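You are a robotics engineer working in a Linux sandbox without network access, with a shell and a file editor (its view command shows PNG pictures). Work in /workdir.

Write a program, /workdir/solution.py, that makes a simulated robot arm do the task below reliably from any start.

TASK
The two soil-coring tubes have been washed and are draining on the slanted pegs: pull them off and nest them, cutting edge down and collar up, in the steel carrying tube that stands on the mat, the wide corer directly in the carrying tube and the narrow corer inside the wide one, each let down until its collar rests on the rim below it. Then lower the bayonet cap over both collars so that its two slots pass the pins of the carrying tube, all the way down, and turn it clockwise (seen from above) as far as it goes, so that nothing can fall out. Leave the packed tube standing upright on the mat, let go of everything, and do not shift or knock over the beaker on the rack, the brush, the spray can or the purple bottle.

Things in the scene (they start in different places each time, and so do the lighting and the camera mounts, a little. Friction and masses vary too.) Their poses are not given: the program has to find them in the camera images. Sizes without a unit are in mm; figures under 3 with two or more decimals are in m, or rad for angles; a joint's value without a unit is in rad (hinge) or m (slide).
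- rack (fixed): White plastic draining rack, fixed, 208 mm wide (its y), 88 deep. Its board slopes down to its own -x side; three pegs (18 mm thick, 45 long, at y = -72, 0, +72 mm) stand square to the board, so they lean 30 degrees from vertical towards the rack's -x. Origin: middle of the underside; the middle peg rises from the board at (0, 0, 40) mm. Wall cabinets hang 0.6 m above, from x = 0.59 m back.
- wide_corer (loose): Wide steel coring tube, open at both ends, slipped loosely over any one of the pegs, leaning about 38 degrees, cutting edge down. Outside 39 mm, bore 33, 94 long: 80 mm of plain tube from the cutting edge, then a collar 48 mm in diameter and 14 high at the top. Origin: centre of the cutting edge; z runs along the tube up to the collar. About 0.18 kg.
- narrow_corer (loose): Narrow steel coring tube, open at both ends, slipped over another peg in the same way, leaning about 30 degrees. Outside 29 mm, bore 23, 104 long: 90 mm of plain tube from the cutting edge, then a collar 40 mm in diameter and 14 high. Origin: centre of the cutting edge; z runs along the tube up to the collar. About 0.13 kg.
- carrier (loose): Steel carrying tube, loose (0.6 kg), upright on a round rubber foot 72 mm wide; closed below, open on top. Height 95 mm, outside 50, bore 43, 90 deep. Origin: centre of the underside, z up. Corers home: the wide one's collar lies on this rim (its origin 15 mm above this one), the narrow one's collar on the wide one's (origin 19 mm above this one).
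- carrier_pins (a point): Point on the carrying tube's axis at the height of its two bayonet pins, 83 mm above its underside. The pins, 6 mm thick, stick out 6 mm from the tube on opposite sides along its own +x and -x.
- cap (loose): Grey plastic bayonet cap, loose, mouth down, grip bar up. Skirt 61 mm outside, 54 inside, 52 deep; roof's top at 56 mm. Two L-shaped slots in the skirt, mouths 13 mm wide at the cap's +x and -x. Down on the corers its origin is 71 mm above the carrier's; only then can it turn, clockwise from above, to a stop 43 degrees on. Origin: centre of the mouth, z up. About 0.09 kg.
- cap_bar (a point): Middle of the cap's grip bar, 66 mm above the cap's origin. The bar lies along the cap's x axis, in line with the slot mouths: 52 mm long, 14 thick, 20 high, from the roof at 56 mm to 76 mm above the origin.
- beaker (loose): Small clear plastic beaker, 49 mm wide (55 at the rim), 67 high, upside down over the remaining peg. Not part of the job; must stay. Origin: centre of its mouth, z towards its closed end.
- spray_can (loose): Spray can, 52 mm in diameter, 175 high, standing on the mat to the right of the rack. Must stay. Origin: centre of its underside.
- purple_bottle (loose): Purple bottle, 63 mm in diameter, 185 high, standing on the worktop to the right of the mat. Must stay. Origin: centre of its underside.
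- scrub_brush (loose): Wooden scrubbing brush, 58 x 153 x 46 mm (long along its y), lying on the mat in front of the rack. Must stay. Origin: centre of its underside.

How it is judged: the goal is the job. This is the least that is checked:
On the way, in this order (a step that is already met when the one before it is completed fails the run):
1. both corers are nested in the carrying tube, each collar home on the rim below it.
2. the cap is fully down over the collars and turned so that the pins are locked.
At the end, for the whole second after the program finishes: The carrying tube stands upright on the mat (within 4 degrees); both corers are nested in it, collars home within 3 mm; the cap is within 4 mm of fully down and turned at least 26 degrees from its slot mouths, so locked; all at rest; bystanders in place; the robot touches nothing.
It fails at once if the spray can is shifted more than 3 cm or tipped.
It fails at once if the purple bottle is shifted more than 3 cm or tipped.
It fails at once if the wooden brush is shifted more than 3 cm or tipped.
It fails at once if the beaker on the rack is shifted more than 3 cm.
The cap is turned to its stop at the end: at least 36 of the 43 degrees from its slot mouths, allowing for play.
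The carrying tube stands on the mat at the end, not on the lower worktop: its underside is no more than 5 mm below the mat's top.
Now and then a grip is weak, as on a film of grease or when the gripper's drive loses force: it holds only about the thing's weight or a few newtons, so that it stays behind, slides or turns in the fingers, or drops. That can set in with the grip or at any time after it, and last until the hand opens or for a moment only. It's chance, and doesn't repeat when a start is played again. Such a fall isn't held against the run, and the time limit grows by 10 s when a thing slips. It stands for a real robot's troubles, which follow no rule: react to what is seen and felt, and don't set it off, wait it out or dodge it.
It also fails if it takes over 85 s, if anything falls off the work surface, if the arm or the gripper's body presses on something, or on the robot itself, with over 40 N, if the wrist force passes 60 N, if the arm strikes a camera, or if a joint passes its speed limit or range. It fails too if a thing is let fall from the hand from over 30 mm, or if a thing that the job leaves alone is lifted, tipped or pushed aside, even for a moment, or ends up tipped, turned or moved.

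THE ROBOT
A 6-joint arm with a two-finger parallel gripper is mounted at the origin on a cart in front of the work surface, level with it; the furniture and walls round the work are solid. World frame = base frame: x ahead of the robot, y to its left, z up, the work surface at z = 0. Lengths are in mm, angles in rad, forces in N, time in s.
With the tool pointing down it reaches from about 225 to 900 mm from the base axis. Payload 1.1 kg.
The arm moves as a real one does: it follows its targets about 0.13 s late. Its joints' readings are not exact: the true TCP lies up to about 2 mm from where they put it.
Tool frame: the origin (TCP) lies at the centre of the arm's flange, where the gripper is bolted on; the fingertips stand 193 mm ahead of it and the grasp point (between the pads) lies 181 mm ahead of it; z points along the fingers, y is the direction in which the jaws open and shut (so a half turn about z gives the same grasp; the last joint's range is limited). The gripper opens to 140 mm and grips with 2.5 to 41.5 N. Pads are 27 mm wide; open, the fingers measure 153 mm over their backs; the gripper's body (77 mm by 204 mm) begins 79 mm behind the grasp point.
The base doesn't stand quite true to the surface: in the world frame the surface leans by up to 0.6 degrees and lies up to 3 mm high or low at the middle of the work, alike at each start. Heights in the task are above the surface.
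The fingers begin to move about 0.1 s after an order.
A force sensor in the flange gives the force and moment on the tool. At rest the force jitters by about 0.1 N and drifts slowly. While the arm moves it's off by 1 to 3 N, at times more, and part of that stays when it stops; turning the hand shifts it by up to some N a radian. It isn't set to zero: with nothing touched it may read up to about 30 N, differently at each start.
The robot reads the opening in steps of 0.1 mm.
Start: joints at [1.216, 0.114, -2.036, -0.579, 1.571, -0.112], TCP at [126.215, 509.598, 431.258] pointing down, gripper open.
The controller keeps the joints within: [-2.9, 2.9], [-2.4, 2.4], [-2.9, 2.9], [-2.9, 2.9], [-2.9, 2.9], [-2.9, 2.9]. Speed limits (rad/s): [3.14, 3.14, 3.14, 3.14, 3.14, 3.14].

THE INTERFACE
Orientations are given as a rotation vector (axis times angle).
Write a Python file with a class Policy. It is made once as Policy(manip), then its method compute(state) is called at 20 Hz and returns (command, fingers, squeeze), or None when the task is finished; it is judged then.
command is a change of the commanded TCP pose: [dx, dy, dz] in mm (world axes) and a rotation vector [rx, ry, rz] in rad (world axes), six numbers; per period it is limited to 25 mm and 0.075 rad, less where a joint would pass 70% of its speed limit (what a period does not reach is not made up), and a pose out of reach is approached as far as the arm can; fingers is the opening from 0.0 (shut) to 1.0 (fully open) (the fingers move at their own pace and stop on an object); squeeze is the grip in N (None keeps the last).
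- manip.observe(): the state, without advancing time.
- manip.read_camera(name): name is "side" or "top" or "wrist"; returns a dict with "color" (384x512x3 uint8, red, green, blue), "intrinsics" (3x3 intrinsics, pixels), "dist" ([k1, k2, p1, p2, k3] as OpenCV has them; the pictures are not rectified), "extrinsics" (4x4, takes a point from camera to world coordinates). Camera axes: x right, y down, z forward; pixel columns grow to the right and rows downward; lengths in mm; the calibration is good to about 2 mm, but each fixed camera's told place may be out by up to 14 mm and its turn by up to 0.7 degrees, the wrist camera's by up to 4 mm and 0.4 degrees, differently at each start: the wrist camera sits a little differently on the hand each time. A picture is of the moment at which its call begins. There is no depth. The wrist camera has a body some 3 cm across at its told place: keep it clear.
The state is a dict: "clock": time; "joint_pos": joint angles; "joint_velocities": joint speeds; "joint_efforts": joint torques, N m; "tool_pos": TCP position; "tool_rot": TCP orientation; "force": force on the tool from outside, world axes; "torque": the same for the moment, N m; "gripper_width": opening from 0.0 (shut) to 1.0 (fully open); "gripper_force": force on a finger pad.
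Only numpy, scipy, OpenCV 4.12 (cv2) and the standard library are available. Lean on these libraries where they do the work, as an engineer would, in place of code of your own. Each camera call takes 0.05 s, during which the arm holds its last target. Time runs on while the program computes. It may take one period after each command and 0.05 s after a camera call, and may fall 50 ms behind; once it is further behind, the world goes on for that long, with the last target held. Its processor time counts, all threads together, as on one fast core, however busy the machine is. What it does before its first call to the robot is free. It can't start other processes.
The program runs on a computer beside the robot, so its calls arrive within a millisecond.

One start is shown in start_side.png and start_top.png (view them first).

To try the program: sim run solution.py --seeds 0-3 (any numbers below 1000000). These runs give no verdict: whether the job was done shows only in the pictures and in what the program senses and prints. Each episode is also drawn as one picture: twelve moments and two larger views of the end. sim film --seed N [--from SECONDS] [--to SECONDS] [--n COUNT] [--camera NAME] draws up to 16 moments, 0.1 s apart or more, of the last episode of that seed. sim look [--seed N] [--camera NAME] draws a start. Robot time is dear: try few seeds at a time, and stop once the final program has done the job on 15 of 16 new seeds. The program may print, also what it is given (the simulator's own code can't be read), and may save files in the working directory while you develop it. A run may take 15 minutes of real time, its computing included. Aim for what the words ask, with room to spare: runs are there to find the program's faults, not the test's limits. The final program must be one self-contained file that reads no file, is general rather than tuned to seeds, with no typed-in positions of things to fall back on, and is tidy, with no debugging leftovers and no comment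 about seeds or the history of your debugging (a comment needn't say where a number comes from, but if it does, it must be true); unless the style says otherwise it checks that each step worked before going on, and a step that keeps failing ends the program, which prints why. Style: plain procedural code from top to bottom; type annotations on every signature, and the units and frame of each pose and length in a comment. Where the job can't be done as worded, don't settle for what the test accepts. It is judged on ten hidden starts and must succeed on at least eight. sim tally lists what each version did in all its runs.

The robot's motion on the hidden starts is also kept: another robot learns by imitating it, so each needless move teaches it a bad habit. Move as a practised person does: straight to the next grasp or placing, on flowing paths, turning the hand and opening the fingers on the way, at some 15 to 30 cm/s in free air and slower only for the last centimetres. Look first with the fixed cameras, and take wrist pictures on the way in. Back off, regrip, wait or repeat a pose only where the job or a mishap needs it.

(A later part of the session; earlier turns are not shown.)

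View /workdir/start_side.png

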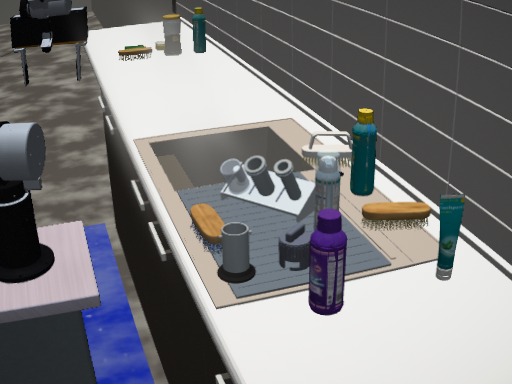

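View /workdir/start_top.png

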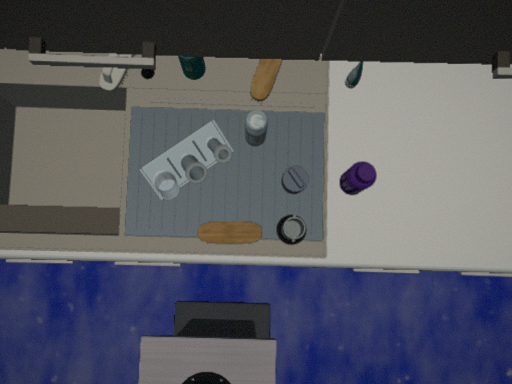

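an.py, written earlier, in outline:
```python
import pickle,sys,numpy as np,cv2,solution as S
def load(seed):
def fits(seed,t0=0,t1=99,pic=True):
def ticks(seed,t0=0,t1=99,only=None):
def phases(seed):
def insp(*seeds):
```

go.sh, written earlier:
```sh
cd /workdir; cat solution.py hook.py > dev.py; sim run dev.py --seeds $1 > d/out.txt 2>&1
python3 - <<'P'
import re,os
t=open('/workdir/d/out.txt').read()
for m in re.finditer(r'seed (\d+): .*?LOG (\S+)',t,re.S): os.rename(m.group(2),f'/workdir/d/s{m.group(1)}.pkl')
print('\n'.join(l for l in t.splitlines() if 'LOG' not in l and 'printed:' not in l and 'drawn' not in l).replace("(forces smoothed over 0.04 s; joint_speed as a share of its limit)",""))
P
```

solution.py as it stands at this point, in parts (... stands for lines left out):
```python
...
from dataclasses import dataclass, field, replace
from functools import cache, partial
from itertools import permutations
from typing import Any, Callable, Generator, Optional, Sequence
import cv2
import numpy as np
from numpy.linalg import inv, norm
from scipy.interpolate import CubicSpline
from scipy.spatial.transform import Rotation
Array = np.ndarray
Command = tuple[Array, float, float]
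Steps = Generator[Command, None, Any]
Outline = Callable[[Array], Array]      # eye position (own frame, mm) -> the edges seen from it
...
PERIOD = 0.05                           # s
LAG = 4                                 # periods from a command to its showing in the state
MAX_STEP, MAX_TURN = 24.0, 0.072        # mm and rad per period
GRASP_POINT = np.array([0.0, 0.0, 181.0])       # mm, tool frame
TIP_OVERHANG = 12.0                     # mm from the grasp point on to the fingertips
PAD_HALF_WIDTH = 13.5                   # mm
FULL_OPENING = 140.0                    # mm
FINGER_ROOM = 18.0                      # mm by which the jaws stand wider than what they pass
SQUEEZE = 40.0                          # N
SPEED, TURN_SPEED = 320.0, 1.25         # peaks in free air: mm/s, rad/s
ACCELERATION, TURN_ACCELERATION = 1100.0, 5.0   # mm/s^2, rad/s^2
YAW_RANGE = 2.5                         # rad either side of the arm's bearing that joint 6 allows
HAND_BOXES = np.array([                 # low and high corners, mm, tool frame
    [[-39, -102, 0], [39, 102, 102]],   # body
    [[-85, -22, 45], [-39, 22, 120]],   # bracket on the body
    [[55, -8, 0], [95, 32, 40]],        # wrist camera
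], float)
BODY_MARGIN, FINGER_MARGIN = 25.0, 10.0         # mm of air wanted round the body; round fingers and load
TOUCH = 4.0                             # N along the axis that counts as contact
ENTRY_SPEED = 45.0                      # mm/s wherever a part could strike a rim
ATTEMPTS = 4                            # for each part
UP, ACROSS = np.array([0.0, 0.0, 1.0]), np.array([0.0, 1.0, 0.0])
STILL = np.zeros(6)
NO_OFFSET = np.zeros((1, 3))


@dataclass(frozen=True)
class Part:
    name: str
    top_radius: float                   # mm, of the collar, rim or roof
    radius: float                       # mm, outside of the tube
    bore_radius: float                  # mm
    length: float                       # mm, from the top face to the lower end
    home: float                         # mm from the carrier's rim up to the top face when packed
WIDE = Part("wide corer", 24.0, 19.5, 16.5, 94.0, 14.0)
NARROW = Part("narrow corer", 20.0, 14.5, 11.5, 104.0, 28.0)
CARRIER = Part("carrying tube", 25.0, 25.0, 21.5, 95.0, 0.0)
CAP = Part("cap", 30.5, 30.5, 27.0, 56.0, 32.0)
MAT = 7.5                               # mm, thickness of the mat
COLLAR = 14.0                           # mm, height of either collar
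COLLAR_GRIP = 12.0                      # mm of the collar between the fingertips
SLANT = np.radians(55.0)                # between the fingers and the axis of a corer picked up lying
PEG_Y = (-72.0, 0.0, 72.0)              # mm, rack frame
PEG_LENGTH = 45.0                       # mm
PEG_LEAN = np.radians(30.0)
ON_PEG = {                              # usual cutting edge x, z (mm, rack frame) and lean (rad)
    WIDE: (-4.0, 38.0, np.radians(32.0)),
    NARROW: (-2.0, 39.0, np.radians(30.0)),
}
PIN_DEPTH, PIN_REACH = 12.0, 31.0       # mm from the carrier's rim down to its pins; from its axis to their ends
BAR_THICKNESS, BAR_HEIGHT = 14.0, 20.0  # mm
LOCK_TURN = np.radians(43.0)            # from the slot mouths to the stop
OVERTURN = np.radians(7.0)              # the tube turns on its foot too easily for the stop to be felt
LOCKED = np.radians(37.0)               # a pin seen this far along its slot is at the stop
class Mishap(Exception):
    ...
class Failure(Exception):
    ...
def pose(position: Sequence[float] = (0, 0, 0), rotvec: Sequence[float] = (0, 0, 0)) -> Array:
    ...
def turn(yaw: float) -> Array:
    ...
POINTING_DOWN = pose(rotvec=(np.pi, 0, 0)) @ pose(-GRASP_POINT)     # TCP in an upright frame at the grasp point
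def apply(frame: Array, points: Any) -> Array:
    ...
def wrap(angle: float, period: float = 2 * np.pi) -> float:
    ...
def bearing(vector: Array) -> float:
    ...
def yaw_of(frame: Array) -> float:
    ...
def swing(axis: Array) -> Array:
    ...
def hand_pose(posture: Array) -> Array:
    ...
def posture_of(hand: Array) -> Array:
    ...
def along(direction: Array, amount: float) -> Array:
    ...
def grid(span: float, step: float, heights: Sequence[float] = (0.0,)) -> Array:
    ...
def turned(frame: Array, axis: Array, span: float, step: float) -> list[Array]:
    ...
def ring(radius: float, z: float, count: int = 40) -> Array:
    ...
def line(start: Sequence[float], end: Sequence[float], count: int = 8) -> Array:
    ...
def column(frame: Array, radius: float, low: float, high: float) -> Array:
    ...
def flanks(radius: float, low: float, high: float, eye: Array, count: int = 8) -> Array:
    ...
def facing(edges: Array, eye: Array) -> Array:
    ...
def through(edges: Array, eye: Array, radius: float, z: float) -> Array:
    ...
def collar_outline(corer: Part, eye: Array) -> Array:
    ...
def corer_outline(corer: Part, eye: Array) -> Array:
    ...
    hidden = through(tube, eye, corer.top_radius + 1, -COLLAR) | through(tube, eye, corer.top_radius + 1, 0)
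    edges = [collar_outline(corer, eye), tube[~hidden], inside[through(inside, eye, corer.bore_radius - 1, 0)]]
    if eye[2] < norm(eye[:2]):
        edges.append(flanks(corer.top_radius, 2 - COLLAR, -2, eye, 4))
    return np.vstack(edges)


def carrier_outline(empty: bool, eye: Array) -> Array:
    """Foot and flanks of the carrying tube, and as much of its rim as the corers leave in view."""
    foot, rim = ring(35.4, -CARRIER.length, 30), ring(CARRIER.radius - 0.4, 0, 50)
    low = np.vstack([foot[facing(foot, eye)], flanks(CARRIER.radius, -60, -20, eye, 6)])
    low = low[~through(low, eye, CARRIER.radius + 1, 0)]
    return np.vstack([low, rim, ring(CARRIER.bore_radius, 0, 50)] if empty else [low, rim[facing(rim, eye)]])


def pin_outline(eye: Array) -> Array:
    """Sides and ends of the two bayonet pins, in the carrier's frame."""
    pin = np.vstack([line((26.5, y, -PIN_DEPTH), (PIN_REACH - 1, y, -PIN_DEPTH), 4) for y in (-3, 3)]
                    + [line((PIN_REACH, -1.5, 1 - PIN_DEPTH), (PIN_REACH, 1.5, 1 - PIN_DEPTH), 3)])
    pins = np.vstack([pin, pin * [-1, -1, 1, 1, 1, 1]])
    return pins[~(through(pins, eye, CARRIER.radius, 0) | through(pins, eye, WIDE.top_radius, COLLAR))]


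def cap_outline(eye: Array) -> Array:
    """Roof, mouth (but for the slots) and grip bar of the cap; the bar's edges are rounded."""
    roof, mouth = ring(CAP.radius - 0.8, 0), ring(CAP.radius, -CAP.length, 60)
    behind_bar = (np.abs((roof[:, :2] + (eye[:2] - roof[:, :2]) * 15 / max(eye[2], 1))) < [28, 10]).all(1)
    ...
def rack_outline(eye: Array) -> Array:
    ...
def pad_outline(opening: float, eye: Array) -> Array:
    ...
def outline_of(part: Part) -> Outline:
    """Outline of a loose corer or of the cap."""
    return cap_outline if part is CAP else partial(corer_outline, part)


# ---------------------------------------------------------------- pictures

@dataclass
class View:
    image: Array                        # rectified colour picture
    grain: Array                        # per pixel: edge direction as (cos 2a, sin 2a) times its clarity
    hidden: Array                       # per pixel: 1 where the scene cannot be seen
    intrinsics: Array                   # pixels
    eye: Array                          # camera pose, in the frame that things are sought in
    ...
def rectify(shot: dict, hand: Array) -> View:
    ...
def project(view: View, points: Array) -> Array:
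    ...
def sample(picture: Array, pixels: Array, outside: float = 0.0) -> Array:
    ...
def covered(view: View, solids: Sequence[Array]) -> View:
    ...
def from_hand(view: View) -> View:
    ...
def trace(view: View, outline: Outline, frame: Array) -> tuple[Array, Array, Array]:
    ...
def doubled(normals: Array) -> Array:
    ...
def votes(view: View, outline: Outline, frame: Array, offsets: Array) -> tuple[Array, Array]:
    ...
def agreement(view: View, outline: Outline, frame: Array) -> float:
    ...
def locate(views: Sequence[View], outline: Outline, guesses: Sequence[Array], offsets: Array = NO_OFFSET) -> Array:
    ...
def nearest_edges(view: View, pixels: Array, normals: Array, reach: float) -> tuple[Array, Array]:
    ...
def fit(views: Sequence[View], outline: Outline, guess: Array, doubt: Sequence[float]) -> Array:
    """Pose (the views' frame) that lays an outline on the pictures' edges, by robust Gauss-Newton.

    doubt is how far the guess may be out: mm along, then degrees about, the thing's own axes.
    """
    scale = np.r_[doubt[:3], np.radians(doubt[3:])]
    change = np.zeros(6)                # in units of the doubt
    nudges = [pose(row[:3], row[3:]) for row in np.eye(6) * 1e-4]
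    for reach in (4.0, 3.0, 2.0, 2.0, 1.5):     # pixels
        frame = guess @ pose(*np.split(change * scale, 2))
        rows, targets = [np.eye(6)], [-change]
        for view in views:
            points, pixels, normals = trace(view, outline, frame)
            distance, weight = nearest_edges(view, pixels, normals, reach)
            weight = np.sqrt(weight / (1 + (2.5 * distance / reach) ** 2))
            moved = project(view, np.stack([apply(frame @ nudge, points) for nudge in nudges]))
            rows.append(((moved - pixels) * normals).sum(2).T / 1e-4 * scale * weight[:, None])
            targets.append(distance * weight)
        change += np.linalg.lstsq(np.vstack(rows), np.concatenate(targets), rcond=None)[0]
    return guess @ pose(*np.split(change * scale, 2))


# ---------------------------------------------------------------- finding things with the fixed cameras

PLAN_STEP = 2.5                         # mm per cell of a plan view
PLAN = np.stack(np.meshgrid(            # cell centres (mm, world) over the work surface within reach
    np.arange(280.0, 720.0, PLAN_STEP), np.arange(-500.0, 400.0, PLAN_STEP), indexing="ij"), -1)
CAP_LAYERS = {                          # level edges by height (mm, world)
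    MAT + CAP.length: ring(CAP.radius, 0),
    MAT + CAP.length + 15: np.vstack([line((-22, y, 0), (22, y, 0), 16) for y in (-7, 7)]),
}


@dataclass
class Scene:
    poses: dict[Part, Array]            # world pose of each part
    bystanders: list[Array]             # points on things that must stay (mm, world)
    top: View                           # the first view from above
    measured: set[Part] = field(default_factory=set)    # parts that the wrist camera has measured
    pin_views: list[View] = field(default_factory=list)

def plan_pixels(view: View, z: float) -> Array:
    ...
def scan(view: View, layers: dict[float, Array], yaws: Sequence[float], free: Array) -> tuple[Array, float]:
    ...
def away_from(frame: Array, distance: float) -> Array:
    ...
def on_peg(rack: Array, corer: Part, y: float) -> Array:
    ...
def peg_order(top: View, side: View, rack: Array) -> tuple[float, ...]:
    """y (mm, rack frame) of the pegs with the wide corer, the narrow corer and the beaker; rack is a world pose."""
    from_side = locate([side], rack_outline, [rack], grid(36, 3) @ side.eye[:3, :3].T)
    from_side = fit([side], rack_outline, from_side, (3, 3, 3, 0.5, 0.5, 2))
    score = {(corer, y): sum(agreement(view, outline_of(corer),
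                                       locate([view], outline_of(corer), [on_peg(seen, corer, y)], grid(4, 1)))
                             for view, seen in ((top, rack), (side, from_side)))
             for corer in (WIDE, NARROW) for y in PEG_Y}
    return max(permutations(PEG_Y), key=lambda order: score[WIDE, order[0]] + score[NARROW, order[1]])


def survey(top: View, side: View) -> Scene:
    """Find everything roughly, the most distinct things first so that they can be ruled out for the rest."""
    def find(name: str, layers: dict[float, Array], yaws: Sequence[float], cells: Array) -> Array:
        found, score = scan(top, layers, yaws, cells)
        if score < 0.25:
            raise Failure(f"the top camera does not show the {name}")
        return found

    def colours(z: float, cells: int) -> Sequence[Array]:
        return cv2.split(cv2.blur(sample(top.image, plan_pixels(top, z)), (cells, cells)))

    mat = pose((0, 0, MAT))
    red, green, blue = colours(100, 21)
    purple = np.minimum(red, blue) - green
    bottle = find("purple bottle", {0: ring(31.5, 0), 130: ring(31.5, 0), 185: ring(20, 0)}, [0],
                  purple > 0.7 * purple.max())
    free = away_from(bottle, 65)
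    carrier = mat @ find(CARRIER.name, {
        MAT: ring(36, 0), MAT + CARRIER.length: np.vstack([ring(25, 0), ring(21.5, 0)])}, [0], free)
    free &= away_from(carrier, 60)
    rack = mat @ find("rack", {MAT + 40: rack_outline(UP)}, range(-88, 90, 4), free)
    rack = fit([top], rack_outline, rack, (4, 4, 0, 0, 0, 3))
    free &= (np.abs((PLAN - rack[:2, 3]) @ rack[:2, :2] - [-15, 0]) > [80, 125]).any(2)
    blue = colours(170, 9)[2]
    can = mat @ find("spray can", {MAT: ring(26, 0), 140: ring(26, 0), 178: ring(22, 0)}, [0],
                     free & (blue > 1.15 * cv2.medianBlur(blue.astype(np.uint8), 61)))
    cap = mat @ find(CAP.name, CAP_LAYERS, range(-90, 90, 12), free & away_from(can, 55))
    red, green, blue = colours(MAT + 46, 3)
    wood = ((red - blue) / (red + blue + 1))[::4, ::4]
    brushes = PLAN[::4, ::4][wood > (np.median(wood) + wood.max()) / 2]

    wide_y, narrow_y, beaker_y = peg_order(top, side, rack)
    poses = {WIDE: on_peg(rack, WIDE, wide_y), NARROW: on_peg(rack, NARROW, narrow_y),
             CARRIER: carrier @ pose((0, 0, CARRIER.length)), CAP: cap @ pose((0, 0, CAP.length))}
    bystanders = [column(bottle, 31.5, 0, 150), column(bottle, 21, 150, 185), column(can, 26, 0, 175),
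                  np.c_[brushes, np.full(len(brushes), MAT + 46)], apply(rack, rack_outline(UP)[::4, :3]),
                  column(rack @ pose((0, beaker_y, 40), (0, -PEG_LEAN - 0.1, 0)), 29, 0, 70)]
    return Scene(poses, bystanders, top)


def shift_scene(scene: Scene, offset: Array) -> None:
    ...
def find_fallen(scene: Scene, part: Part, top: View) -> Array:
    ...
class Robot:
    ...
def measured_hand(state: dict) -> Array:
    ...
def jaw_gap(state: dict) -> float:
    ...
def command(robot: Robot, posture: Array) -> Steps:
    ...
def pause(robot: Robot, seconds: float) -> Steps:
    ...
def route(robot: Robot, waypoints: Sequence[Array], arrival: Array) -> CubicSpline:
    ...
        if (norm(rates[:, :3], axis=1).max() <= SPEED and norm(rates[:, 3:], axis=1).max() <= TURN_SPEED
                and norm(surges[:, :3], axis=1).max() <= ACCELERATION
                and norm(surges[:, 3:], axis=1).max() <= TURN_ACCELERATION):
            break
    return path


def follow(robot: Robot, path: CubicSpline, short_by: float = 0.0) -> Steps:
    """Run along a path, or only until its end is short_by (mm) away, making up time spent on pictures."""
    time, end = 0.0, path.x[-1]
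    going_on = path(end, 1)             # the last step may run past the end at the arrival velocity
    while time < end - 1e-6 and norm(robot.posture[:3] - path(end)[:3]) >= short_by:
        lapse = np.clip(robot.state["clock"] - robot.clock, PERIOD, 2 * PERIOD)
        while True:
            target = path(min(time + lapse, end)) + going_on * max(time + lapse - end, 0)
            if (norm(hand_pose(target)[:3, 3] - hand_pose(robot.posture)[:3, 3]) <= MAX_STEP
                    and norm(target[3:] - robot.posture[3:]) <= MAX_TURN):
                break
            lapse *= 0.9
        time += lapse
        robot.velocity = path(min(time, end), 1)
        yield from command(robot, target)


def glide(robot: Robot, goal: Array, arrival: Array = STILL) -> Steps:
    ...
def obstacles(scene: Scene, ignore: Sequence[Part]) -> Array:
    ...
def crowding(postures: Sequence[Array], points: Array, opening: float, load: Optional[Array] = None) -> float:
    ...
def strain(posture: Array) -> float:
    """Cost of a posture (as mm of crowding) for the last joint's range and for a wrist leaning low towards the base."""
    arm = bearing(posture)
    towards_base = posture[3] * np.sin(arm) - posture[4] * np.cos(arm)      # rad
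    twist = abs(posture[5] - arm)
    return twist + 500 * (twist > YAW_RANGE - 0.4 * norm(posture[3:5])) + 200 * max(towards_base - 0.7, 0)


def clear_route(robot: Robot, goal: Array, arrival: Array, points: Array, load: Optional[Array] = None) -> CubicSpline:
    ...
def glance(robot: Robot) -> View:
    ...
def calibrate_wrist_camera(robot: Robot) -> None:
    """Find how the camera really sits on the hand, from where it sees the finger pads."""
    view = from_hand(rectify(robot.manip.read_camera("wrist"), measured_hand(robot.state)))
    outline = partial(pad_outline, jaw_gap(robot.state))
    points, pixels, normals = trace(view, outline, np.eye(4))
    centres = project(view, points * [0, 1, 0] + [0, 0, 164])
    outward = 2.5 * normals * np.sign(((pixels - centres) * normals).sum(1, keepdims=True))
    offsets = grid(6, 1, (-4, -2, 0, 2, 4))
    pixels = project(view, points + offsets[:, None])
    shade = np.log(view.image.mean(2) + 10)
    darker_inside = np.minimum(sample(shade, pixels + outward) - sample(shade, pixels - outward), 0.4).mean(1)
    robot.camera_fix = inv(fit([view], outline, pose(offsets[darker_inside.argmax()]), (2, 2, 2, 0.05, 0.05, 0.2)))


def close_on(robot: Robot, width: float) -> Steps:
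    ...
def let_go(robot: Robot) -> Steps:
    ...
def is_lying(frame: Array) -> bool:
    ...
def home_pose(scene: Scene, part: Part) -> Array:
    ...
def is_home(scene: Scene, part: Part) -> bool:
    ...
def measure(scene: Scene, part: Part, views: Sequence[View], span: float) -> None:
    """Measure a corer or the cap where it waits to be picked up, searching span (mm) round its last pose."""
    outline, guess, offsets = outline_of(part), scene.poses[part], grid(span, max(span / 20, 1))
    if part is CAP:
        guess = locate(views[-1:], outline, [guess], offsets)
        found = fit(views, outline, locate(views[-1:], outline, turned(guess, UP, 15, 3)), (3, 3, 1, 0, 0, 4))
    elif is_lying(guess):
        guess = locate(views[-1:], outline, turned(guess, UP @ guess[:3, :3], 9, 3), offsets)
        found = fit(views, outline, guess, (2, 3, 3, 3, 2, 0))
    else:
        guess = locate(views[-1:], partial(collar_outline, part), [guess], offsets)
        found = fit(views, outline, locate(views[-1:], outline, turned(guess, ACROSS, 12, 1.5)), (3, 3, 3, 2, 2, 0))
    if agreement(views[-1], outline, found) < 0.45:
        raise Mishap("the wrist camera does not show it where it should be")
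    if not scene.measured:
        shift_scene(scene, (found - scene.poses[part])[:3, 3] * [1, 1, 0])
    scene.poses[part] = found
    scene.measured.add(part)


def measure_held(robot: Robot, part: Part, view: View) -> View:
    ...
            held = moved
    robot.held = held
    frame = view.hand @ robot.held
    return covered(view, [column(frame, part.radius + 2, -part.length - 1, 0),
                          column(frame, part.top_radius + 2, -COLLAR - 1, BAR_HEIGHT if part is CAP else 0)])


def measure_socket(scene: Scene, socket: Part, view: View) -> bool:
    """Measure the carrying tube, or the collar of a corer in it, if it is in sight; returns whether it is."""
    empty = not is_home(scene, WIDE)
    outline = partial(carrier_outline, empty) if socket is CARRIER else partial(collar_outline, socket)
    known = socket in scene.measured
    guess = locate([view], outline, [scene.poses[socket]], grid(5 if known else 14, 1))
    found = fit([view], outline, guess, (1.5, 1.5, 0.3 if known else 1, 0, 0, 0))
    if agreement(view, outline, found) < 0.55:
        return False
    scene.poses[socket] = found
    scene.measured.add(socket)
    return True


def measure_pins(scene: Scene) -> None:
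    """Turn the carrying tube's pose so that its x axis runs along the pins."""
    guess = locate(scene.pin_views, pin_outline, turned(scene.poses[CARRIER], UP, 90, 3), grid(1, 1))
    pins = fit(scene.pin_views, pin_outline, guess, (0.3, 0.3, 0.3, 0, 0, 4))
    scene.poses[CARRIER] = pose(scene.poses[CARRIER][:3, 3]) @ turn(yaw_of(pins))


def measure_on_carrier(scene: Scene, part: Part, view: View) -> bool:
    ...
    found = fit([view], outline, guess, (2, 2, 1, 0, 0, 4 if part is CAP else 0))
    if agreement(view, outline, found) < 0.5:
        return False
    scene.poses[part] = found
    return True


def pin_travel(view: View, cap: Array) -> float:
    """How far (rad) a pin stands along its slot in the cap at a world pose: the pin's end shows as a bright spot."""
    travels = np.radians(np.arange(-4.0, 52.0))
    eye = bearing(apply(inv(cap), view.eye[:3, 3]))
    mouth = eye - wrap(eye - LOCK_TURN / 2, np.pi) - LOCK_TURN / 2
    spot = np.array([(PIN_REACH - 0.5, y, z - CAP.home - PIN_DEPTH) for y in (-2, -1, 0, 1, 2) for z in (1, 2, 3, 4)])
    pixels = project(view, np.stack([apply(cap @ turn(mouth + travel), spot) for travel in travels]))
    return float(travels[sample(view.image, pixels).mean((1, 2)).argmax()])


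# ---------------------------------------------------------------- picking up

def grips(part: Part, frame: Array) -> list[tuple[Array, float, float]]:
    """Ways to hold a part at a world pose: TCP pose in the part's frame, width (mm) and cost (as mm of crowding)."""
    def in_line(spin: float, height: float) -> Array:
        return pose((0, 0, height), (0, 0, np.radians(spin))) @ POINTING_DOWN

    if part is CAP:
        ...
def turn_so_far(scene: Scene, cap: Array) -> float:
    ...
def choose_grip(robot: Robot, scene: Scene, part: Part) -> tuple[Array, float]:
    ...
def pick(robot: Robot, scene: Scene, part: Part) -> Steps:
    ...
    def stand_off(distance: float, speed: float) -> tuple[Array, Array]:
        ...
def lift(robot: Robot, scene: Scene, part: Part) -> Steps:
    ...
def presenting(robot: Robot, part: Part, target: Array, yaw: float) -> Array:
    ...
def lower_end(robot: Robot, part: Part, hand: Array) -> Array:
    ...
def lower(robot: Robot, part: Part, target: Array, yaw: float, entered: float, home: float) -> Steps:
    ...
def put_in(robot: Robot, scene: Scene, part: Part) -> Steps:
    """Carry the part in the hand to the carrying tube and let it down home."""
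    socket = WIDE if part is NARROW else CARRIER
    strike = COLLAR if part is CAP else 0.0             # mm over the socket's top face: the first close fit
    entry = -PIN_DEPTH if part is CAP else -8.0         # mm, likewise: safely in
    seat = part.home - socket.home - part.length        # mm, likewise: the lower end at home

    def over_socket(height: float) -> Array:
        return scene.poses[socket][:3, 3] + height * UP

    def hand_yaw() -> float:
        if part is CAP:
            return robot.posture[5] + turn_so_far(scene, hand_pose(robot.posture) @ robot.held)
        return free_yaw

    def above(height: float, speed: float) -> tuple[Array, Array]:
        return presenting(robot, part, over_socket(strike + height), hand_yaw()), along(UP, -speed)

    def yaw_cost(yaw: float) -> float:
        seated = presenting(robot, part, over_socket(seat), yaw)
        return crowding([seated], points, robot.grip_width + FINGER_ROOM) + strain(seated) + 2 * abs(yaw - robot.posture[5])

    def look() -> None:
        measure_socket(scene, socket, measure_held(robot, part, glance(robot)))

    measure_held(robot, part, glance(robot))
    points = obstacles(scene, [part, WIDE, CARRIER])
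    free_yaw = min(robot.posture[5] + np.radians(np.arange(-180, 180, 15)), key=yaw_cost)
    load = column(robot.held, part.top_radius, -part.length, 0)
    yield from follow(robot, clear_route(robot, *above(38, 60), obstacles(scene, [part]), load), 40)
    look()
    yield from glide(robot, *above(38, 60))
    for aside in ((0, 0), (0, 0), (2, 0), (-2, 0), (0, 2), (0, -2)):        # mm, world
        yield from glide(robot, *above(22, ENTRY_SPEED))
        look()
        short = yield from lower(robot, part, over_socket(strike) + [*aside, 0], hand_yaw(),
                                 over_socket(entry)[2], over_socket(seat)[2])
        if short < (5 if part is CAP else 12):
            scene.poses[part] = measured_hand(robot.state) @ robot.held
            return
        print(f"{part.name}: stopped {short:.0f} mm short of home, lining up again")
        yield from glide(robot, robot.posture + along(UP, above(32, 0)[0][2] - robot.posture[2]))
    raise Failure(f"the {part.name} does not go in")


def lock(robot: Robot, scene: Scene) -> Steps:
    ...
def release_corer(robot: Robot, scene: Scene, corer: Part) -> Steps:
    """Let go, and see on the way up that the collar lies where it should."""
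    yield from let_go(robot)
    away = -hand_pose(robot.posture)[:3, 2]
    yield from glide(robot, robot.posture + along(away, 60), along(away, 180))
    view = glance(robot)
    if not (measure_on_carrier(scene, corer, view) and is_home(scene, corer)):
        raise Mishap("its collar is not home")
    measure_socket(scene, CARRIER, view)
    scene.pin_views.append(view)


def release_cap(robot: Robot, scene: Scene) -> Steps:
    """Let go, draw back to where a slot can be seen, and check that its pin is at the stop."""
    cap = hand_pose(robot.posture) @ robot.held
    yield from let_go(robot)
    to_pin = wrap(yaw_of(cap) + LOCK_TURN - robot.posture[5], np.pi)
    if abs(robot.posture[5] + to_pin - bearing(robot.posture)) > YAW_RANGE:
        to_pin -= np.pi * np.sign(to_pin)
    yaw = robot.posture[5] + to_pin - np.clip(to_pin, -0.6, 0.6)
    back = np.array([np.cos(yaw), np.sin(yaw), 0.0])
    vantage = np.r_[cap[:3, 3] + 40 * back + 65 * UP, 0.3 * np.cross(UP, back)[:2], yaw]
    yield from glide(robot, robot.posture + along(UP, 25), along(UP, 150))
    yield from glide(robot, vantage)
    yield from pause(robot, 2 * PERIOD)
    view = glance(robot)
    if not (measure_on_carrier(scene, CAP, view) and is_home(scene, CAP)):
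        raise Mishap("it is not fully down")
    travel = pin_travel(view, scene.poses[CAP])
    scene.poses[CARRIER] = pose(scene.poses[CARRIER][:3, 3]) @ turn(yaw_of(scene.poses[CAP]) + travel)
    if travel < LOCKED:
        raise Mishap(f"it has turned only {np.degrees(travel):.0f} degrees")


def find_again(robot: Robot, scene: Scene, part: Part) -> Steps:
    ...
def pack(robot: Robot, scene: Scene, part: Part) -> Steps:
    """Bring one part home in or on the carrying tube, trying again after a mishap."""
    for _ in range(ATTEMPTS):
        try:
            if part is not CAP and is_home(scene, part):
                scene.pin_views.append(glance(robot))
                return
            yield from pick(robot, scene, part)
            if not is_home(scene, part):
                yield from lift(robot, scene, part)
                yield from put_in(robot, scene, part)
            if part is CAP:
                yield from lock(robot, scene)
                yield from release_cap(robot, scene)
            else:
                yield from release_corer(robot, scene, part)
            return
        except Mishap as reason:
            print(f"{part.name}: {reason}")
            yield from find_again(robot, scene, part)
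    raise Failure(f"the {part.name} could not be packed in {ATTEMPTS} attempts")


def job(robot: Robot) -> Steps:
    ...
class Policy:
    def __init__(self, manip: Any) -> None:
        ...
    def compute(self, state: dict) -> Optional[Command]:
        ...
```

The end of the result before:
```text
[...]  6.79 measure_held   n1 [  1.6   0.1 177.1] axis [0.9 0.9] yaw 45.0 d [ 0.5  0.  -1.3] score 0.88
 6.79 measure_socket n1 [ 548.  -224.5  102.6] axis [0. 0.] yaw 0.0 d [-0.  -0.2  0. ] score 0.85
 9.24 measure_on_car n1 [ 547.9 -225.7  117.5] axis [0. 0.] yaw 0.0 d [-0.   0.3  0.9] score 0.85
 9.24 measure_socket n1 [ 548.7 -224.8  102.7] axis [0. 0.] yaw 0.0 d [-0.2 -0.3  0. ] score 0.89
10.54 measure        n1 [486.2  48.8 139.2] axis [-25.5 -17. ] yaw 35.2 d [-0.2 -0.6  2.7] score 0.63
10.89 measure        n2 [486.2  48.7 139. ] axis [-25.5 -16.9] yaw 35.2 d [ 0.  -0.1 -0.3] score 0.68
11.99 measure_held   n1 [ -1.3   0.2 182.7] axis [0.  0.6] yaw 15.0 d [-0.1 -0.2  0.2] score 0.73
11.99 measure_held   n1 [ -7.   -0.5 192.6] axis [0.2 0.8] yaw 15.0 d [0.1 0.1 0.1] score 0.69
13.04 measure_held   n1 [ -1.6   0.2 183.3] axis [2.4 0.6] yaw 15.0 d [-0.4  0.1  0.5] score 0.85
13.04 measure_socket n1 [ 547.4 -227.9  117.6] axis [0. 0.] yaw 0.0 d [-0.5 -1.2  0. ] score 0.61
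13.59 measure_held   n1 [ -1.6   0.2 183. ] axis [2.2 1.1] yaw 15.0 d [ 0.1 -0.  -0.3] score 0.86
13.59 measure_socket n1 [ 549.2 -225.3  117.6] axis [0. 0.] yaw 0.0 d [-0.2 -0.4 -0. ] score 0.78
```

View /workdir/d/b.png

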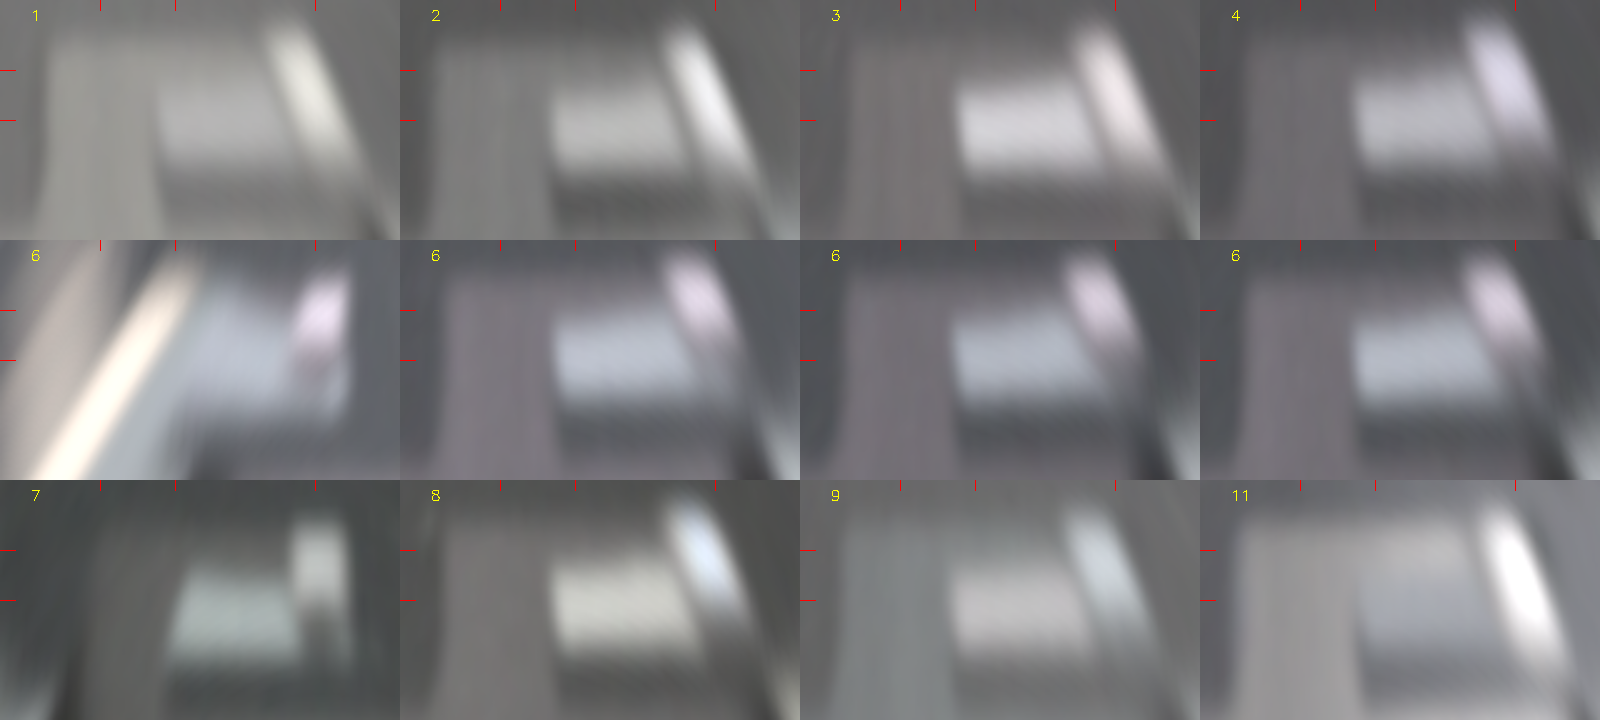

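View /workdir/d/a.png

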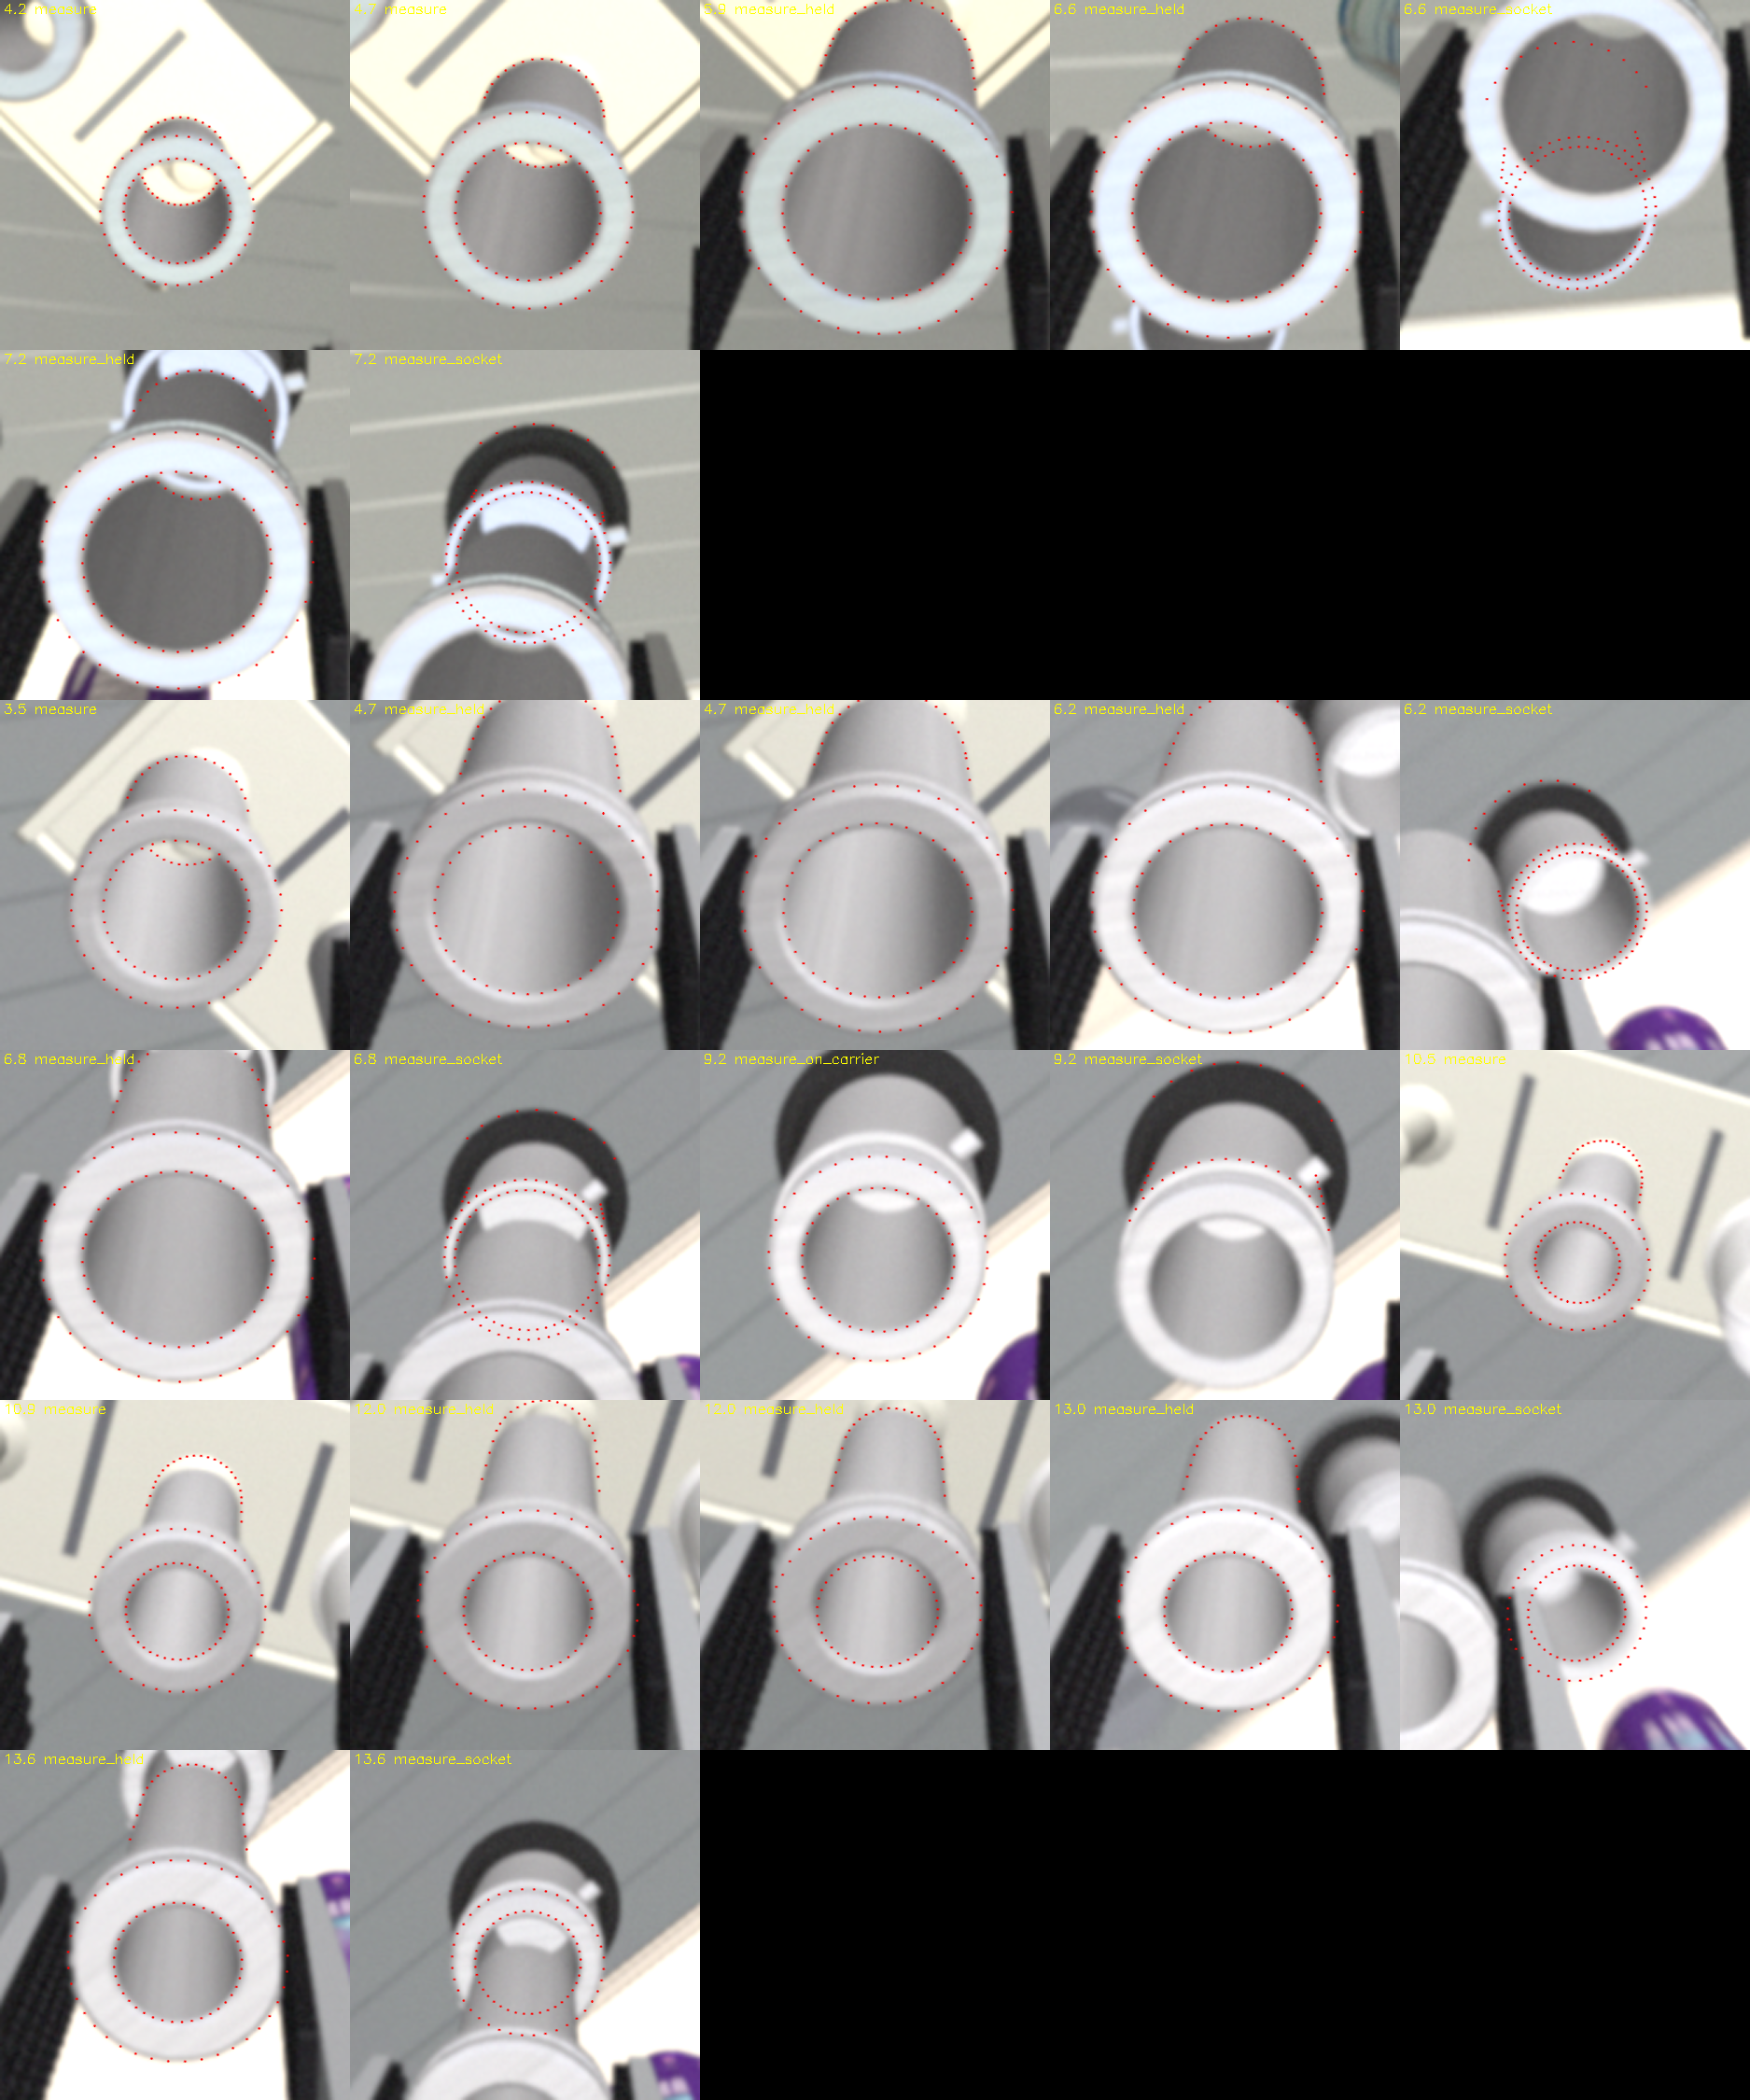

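```bash
cd /workdir; python3 - <<'E'
s=open('solution.py').read()
def rep(a,b,n=1):
    global s
    assert s.count(a)>=1,a
    s=s.replace(a,b)
def between(a,b,new):
    global s
    i=s.index(a);j=s.index(b,i);s=s[:i]+new+s[j:]
between('def carrier_outline','def pin_outline','''def carrier_outline(empty: bool, eye: Array) -> Array:
    """Foot and flanks of the carrying tube, and as much of its rim as the corers leave in view."""
    foot = np.vstack([ring(35.4, -CARRIER.length, 50), ring(CARRIER.radius, -79.0)])
    low = np.vstack([foot[facing(foot, eye)], flanks(CARRIER.radius, -60, -20, eye, 6)])
    low = low[~through(low, eye, CARRIER.radius + 1, 0)]
    rim = ring(CARRIER.radius - 0.4, 0)
    return np.vstack([low, rim, ring(CARRIER.bore_radius, 0)] if empty else [low, rim[facing(rim, eye)]])


def stack_outline(corer: Part, offset: Array, eye: Array) -> Array:
    """The carrying tube with the topmost collar in it, at an offset (mm, the tube's frame)."""
    return np.vstack([carrier_outline(False, eye), collar_outline(corer, eye - offset) + np.r_[offset, 0, 0, 0]])


''')
between('def measure_socket','def measure_pins','''def socket_outline(scene: Scene) -> Outline:
    """Outline of the carrying tube with what is packed in it so far."""
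    if not scene.packed:
        return partial(carrier_outline, True)
    corer = scene.packed[-1]
    return partial(stack_outline, corer, apply(inv(scene.poses[CARRIER]), scene.poses[corer][:3, 3]))


def measure_socket(scene: Scene, view: View) -> None:
    """Measure the carrying tube, together with what is packed in it, if enough of it is in sight."""
    outline, known = socket_outline(scene), CARRIER in scene.measured
    guess = locate([view], outline, [scene.poses[CARRIER]], grid(7 if known else 18, 1))
    found = fit([view], outline, guess, (2, 2, 0.3 if known else 1, 0, 0, 0))
    if agreement(view, outline, found) > 0.5:
        shift = found @ inv(scene.poses[CARRIER])
        scene.poses.update({part: shift @ scene.poses[part] for part in (CARRIER, *scene.packed)})
        scene.measured.add(CARRIER)


def note_packed(scene: Scene, corer: Part, view: View) -> None:
    """Count a corer as packed, measuring the carrying tube in the same view in which its collar was."""
    outline = partial(carrier_outline, False)
    guess = locate([view], outline, [scene.poses[CARRIER]], grid(4, 1))
    scene.poses[CARRIER] = fit([view], outline, guess, (2, 2, 0.3, 0, 0, 0))
    scene.packed.append(corer)
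    scene.pin_views.append(view)


def best_moment(scene: Scene, path: CubicSpline, past_load: View) -> float:
    """The last time (s) along a path at which the socket is well in sight past the fingers and their load."""
    mount, outline = from_hand(past_load).eye, socket_outline(scene)
    times = np.arange(path.x[-1] - 0.3, 0, -0.1)[:10]
    in_sight = np.array([votes(replace(past_load, eye=hand_pose(path(time - 3 * PERIOD)) @ mount),
                               outline, scene.poses[CARRIER], NO_OFFSET)[1].mean() for time in times])
    return float(times[np.argmax(in_sight >= 0.8 * in_sight.max())]) if len(times) else 0.0


''')
rep("    pin_views: list[View] = field(default_factory=list)\n","    packed: list[Part] = field(default_factory=list)    # corers seen to be home\n    pin_views: list[View] = field(default_factory=list)\n")
between('def pin_travel','# ---------------------------------------------------------------- picking up','''def pin_travel(view: View, cap: Array) -> float:
    """How far (rad) a pin stands along its slot in the cap at a world pose: its lit top is a bright bar there."""
    travels, beside = np.radians(np.arange(-14.0, 60.0)), 10        # steps from the pin's middle to clear of it
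    eye = bearing(apply(inv(cap), view.eye[:3, 3]))
    mouth = eye - wrap(eye - LOCK_TURN / 2, np.pi) - LOCK_TURN / 2
    top = np.array([(PIN_REACH - inset, y, 3 - CAP.home - PIN_DEPTH) for inset in (1.5, 2.2, 2.9) for y in (-1, 0, 1)])
    pixels = project(view, np.stack([apply(cap @ turn(mouth + travel), top) for travel in travels]))
    light = sample(view.image, pixels).mean((1, 2))
    ridge = light[beside:-beside] - np.maximum(light[:-2 * beside], light[2 * beside:])
    return float(travels[beside + ridge.argmax()])


''')
rep("np.clip(to_pin, -0.6, 0.6)","np.clip(to_pin, -0.15, 0.6)")
rep("    if abs(robot.posture[5] + to_pin - bearing(robot.posture)) > YAW_RANGE:\n        to_pin -= np.pi * np.sign(to_pin)\n","    if robot.posture[5] + to_pin - bearing(robot.posture) < -YAW_RANGE:\n        to_pin += np.pi\n")
between('def follow','def glide','''def follow(robot: Robot, path: CubicSpline, time: float = 0.0, until: float = np.inf) -> Steps:
    """Run along a path between two of its times (s), making up for time spent on pictures; returns the time reached."""
    end = path.x[-1]
    going_on = path(end, 1)             # the last step may run past the end at the arrival velocity
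    while time < min(until, end) - 1e-6:
        lapse = np.clip(robot.state["clock"] - robot.clock, PERIOD, 2 * PERIOD)
        while True:
            target = path(min(time + lapse, end)) + going_on * max(time + lapse - end, 0)
            if (norm(hand_pose(target)[:3, 3] - hand_pose(robot.posture)[:3, 3]) <= MAX_STEP
                    and norm(target[3:] - robot.posture[3:]) <= MAX_TURN):
                break
            lapse *= 0.9
        time += lapse
        robot.velocity = path(min(time, end), 1)
        yield from command(robot, target)
    return time


''')
between("    def look() -> None:","    for aside in",'''    def look() -> None:
        measure_socket(scene, measure_held(robot, part, glance(robot)))

    past_load = measure_held(robot, part, glance(robot))
    points = obstacles(scene, [part, WIDE, CARRIER])
    free_yaw = None if part is CAP else min(robot.posture[5] + np.radians(np.arange(-180, 180, 15)), key=yaw_cost)
    load = column(robot.held, part.top_radius, -part.length, 0)
    path = clear_route(robot, *above(38, 60), obstacles(scene, [part]), load)
    time = yield from follow(robot, path, until=best_moment(scene, path, past_load))
    look()
    yield from follow(robot, path, time, path.x[-1] - 0.4)
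    yield from glide(robot, *above(38, 60))
''')
rep("    measure_socket(scene, CARRIER, view)\n    scene.pin_views.append(view)\n","    note_packed(scene, corer, view)\n")
rep("                scene.pin_views.append(glance(robot))\n","                note_packed(scene, part, glance(robot))\n")
rep("return twist + 500","return 2.5 * twist + 500")
rep("weight = np.sqrt(weight / (1 + (2.5 * distance / reach) ** 2))","weight = np.sqrt(weight / (1 + (2.5 * distance / reach) ** 2)) / EDGE_DOUBT")
rep("@dataclass\nclass View:","EDGE_DOUBT = 2.0                        # pixels; generous, as the lighting shifts whole edges at once\n\n\n@dataclass\nclass View:")
rep("(3, 3, 3, 2, 2, 0))","(3, 3, 1.2, 2, 2, 0))")
rep("(-4.0, 38.0,","(-4.0, 37.0,");rep("(-2.0, 39.0,","(-2.0, 38.0,")
rep("(2, 2, 2, 0.05, 0.05, 0.2)","(4, 4, 4, 0.05, 0.05, 0.3)")
rep("(4, 4, 0, 0, 0, 3)","(8, 8, 0, 0, 0, 6)");rep("(3, 3, 3, 0.5, 0.5, 2)","(6, 6, 6, 1, 1, 4)")
open('solution.py','w').write(s)
E
cat > m.py <<'E'
from an import *
for seed in range(1,12):
    L=load(seed);shots={l[1]:l for l in L if l[0]=='shot'}
    for l in L:
        if l[0]=='inspect':
            v=S.rectify(shots[l[1]][2],shots[l[1]][3]);v.eye=l[2];print(seed,[round(np.degrees(S.pin_travel(v,S.pose((0,0,dz))@l[3]))) for dz in (-1.5,0,1.5)],end='; ')
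E
python3 m.py; echo; bash go.sh 5-6;bash go.sh 10-15; python3 an.py insp 5 6 10 11 12 13 14 15
```

View /workdir/d/b.png

```text
1 [43, 42, 41]; 2 [42, 41, 39]; 3 [44, 43, 42]; 4 [43, 41, 40]; 6 [42, 43, 44]; 6 [43, 42, 40]; 6 [43, 41, 40]; 6 [43, 41, 40]; 7 [43, 43, 43]; 8 [43, 41, 40]; 9 [42, 41, 39]; 11 [45, 44, 43]; 
seed 5: ran (26.93 s, 0.63 s of it while the program computed)
  peaks : {'wrist_N': 8.01, 'joint_speed': 0.41}
    pin 41
    DONE at 25.6
seed 6: ran (26.16 s, 0.61 s of it while the program computed)
  peaks : {'wrist_N': 9.93, 'joint_speed': 0.44}
    pin 42
    DONE at 24.9
2 run
seed 10: ran (25.36 s, 0.71 s of it while the program computed)
  peaks : {'wrist_N': 8.61, 'joint_speed': 0.42}
    pin 43
    DONE at 24.1
seed 11: ran (26.67 s, 0.88 s of it while the program computed)
  peaks : {'wrist_N': 7.32, 'joint_speed': 0.48}
    pin 43
    DONE at 25.4
seed 12: ran (26.89 s, 0.59 s of it while the program computed)
  peaks : {'wrist_N': 9.5, 'joint_speed': 0.44}
    pin 44
    DONE at 25.6
seed 13: ran (26.81 s, 0.51 s of it while the program computed)
  peaks : {'wrist_N': 8.58, 'joint_speed': 0.41}
    pin 41
    DONE at 25.5
seed 14: ran (25.77 s, 0.57 s of it while the program computed)
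  peaks : {'wrist_N': 9.43, 'joint_speed': 0.4}
    pin 42
    DONE at 24.5
seed 15: ran (25.77 s, 0.62 s of it while the program computed)
  peaks : {'wrist_N': 6.92, 'joint_speed': 0.43}
    pin 41
    DONE at 24.5
6 run
```

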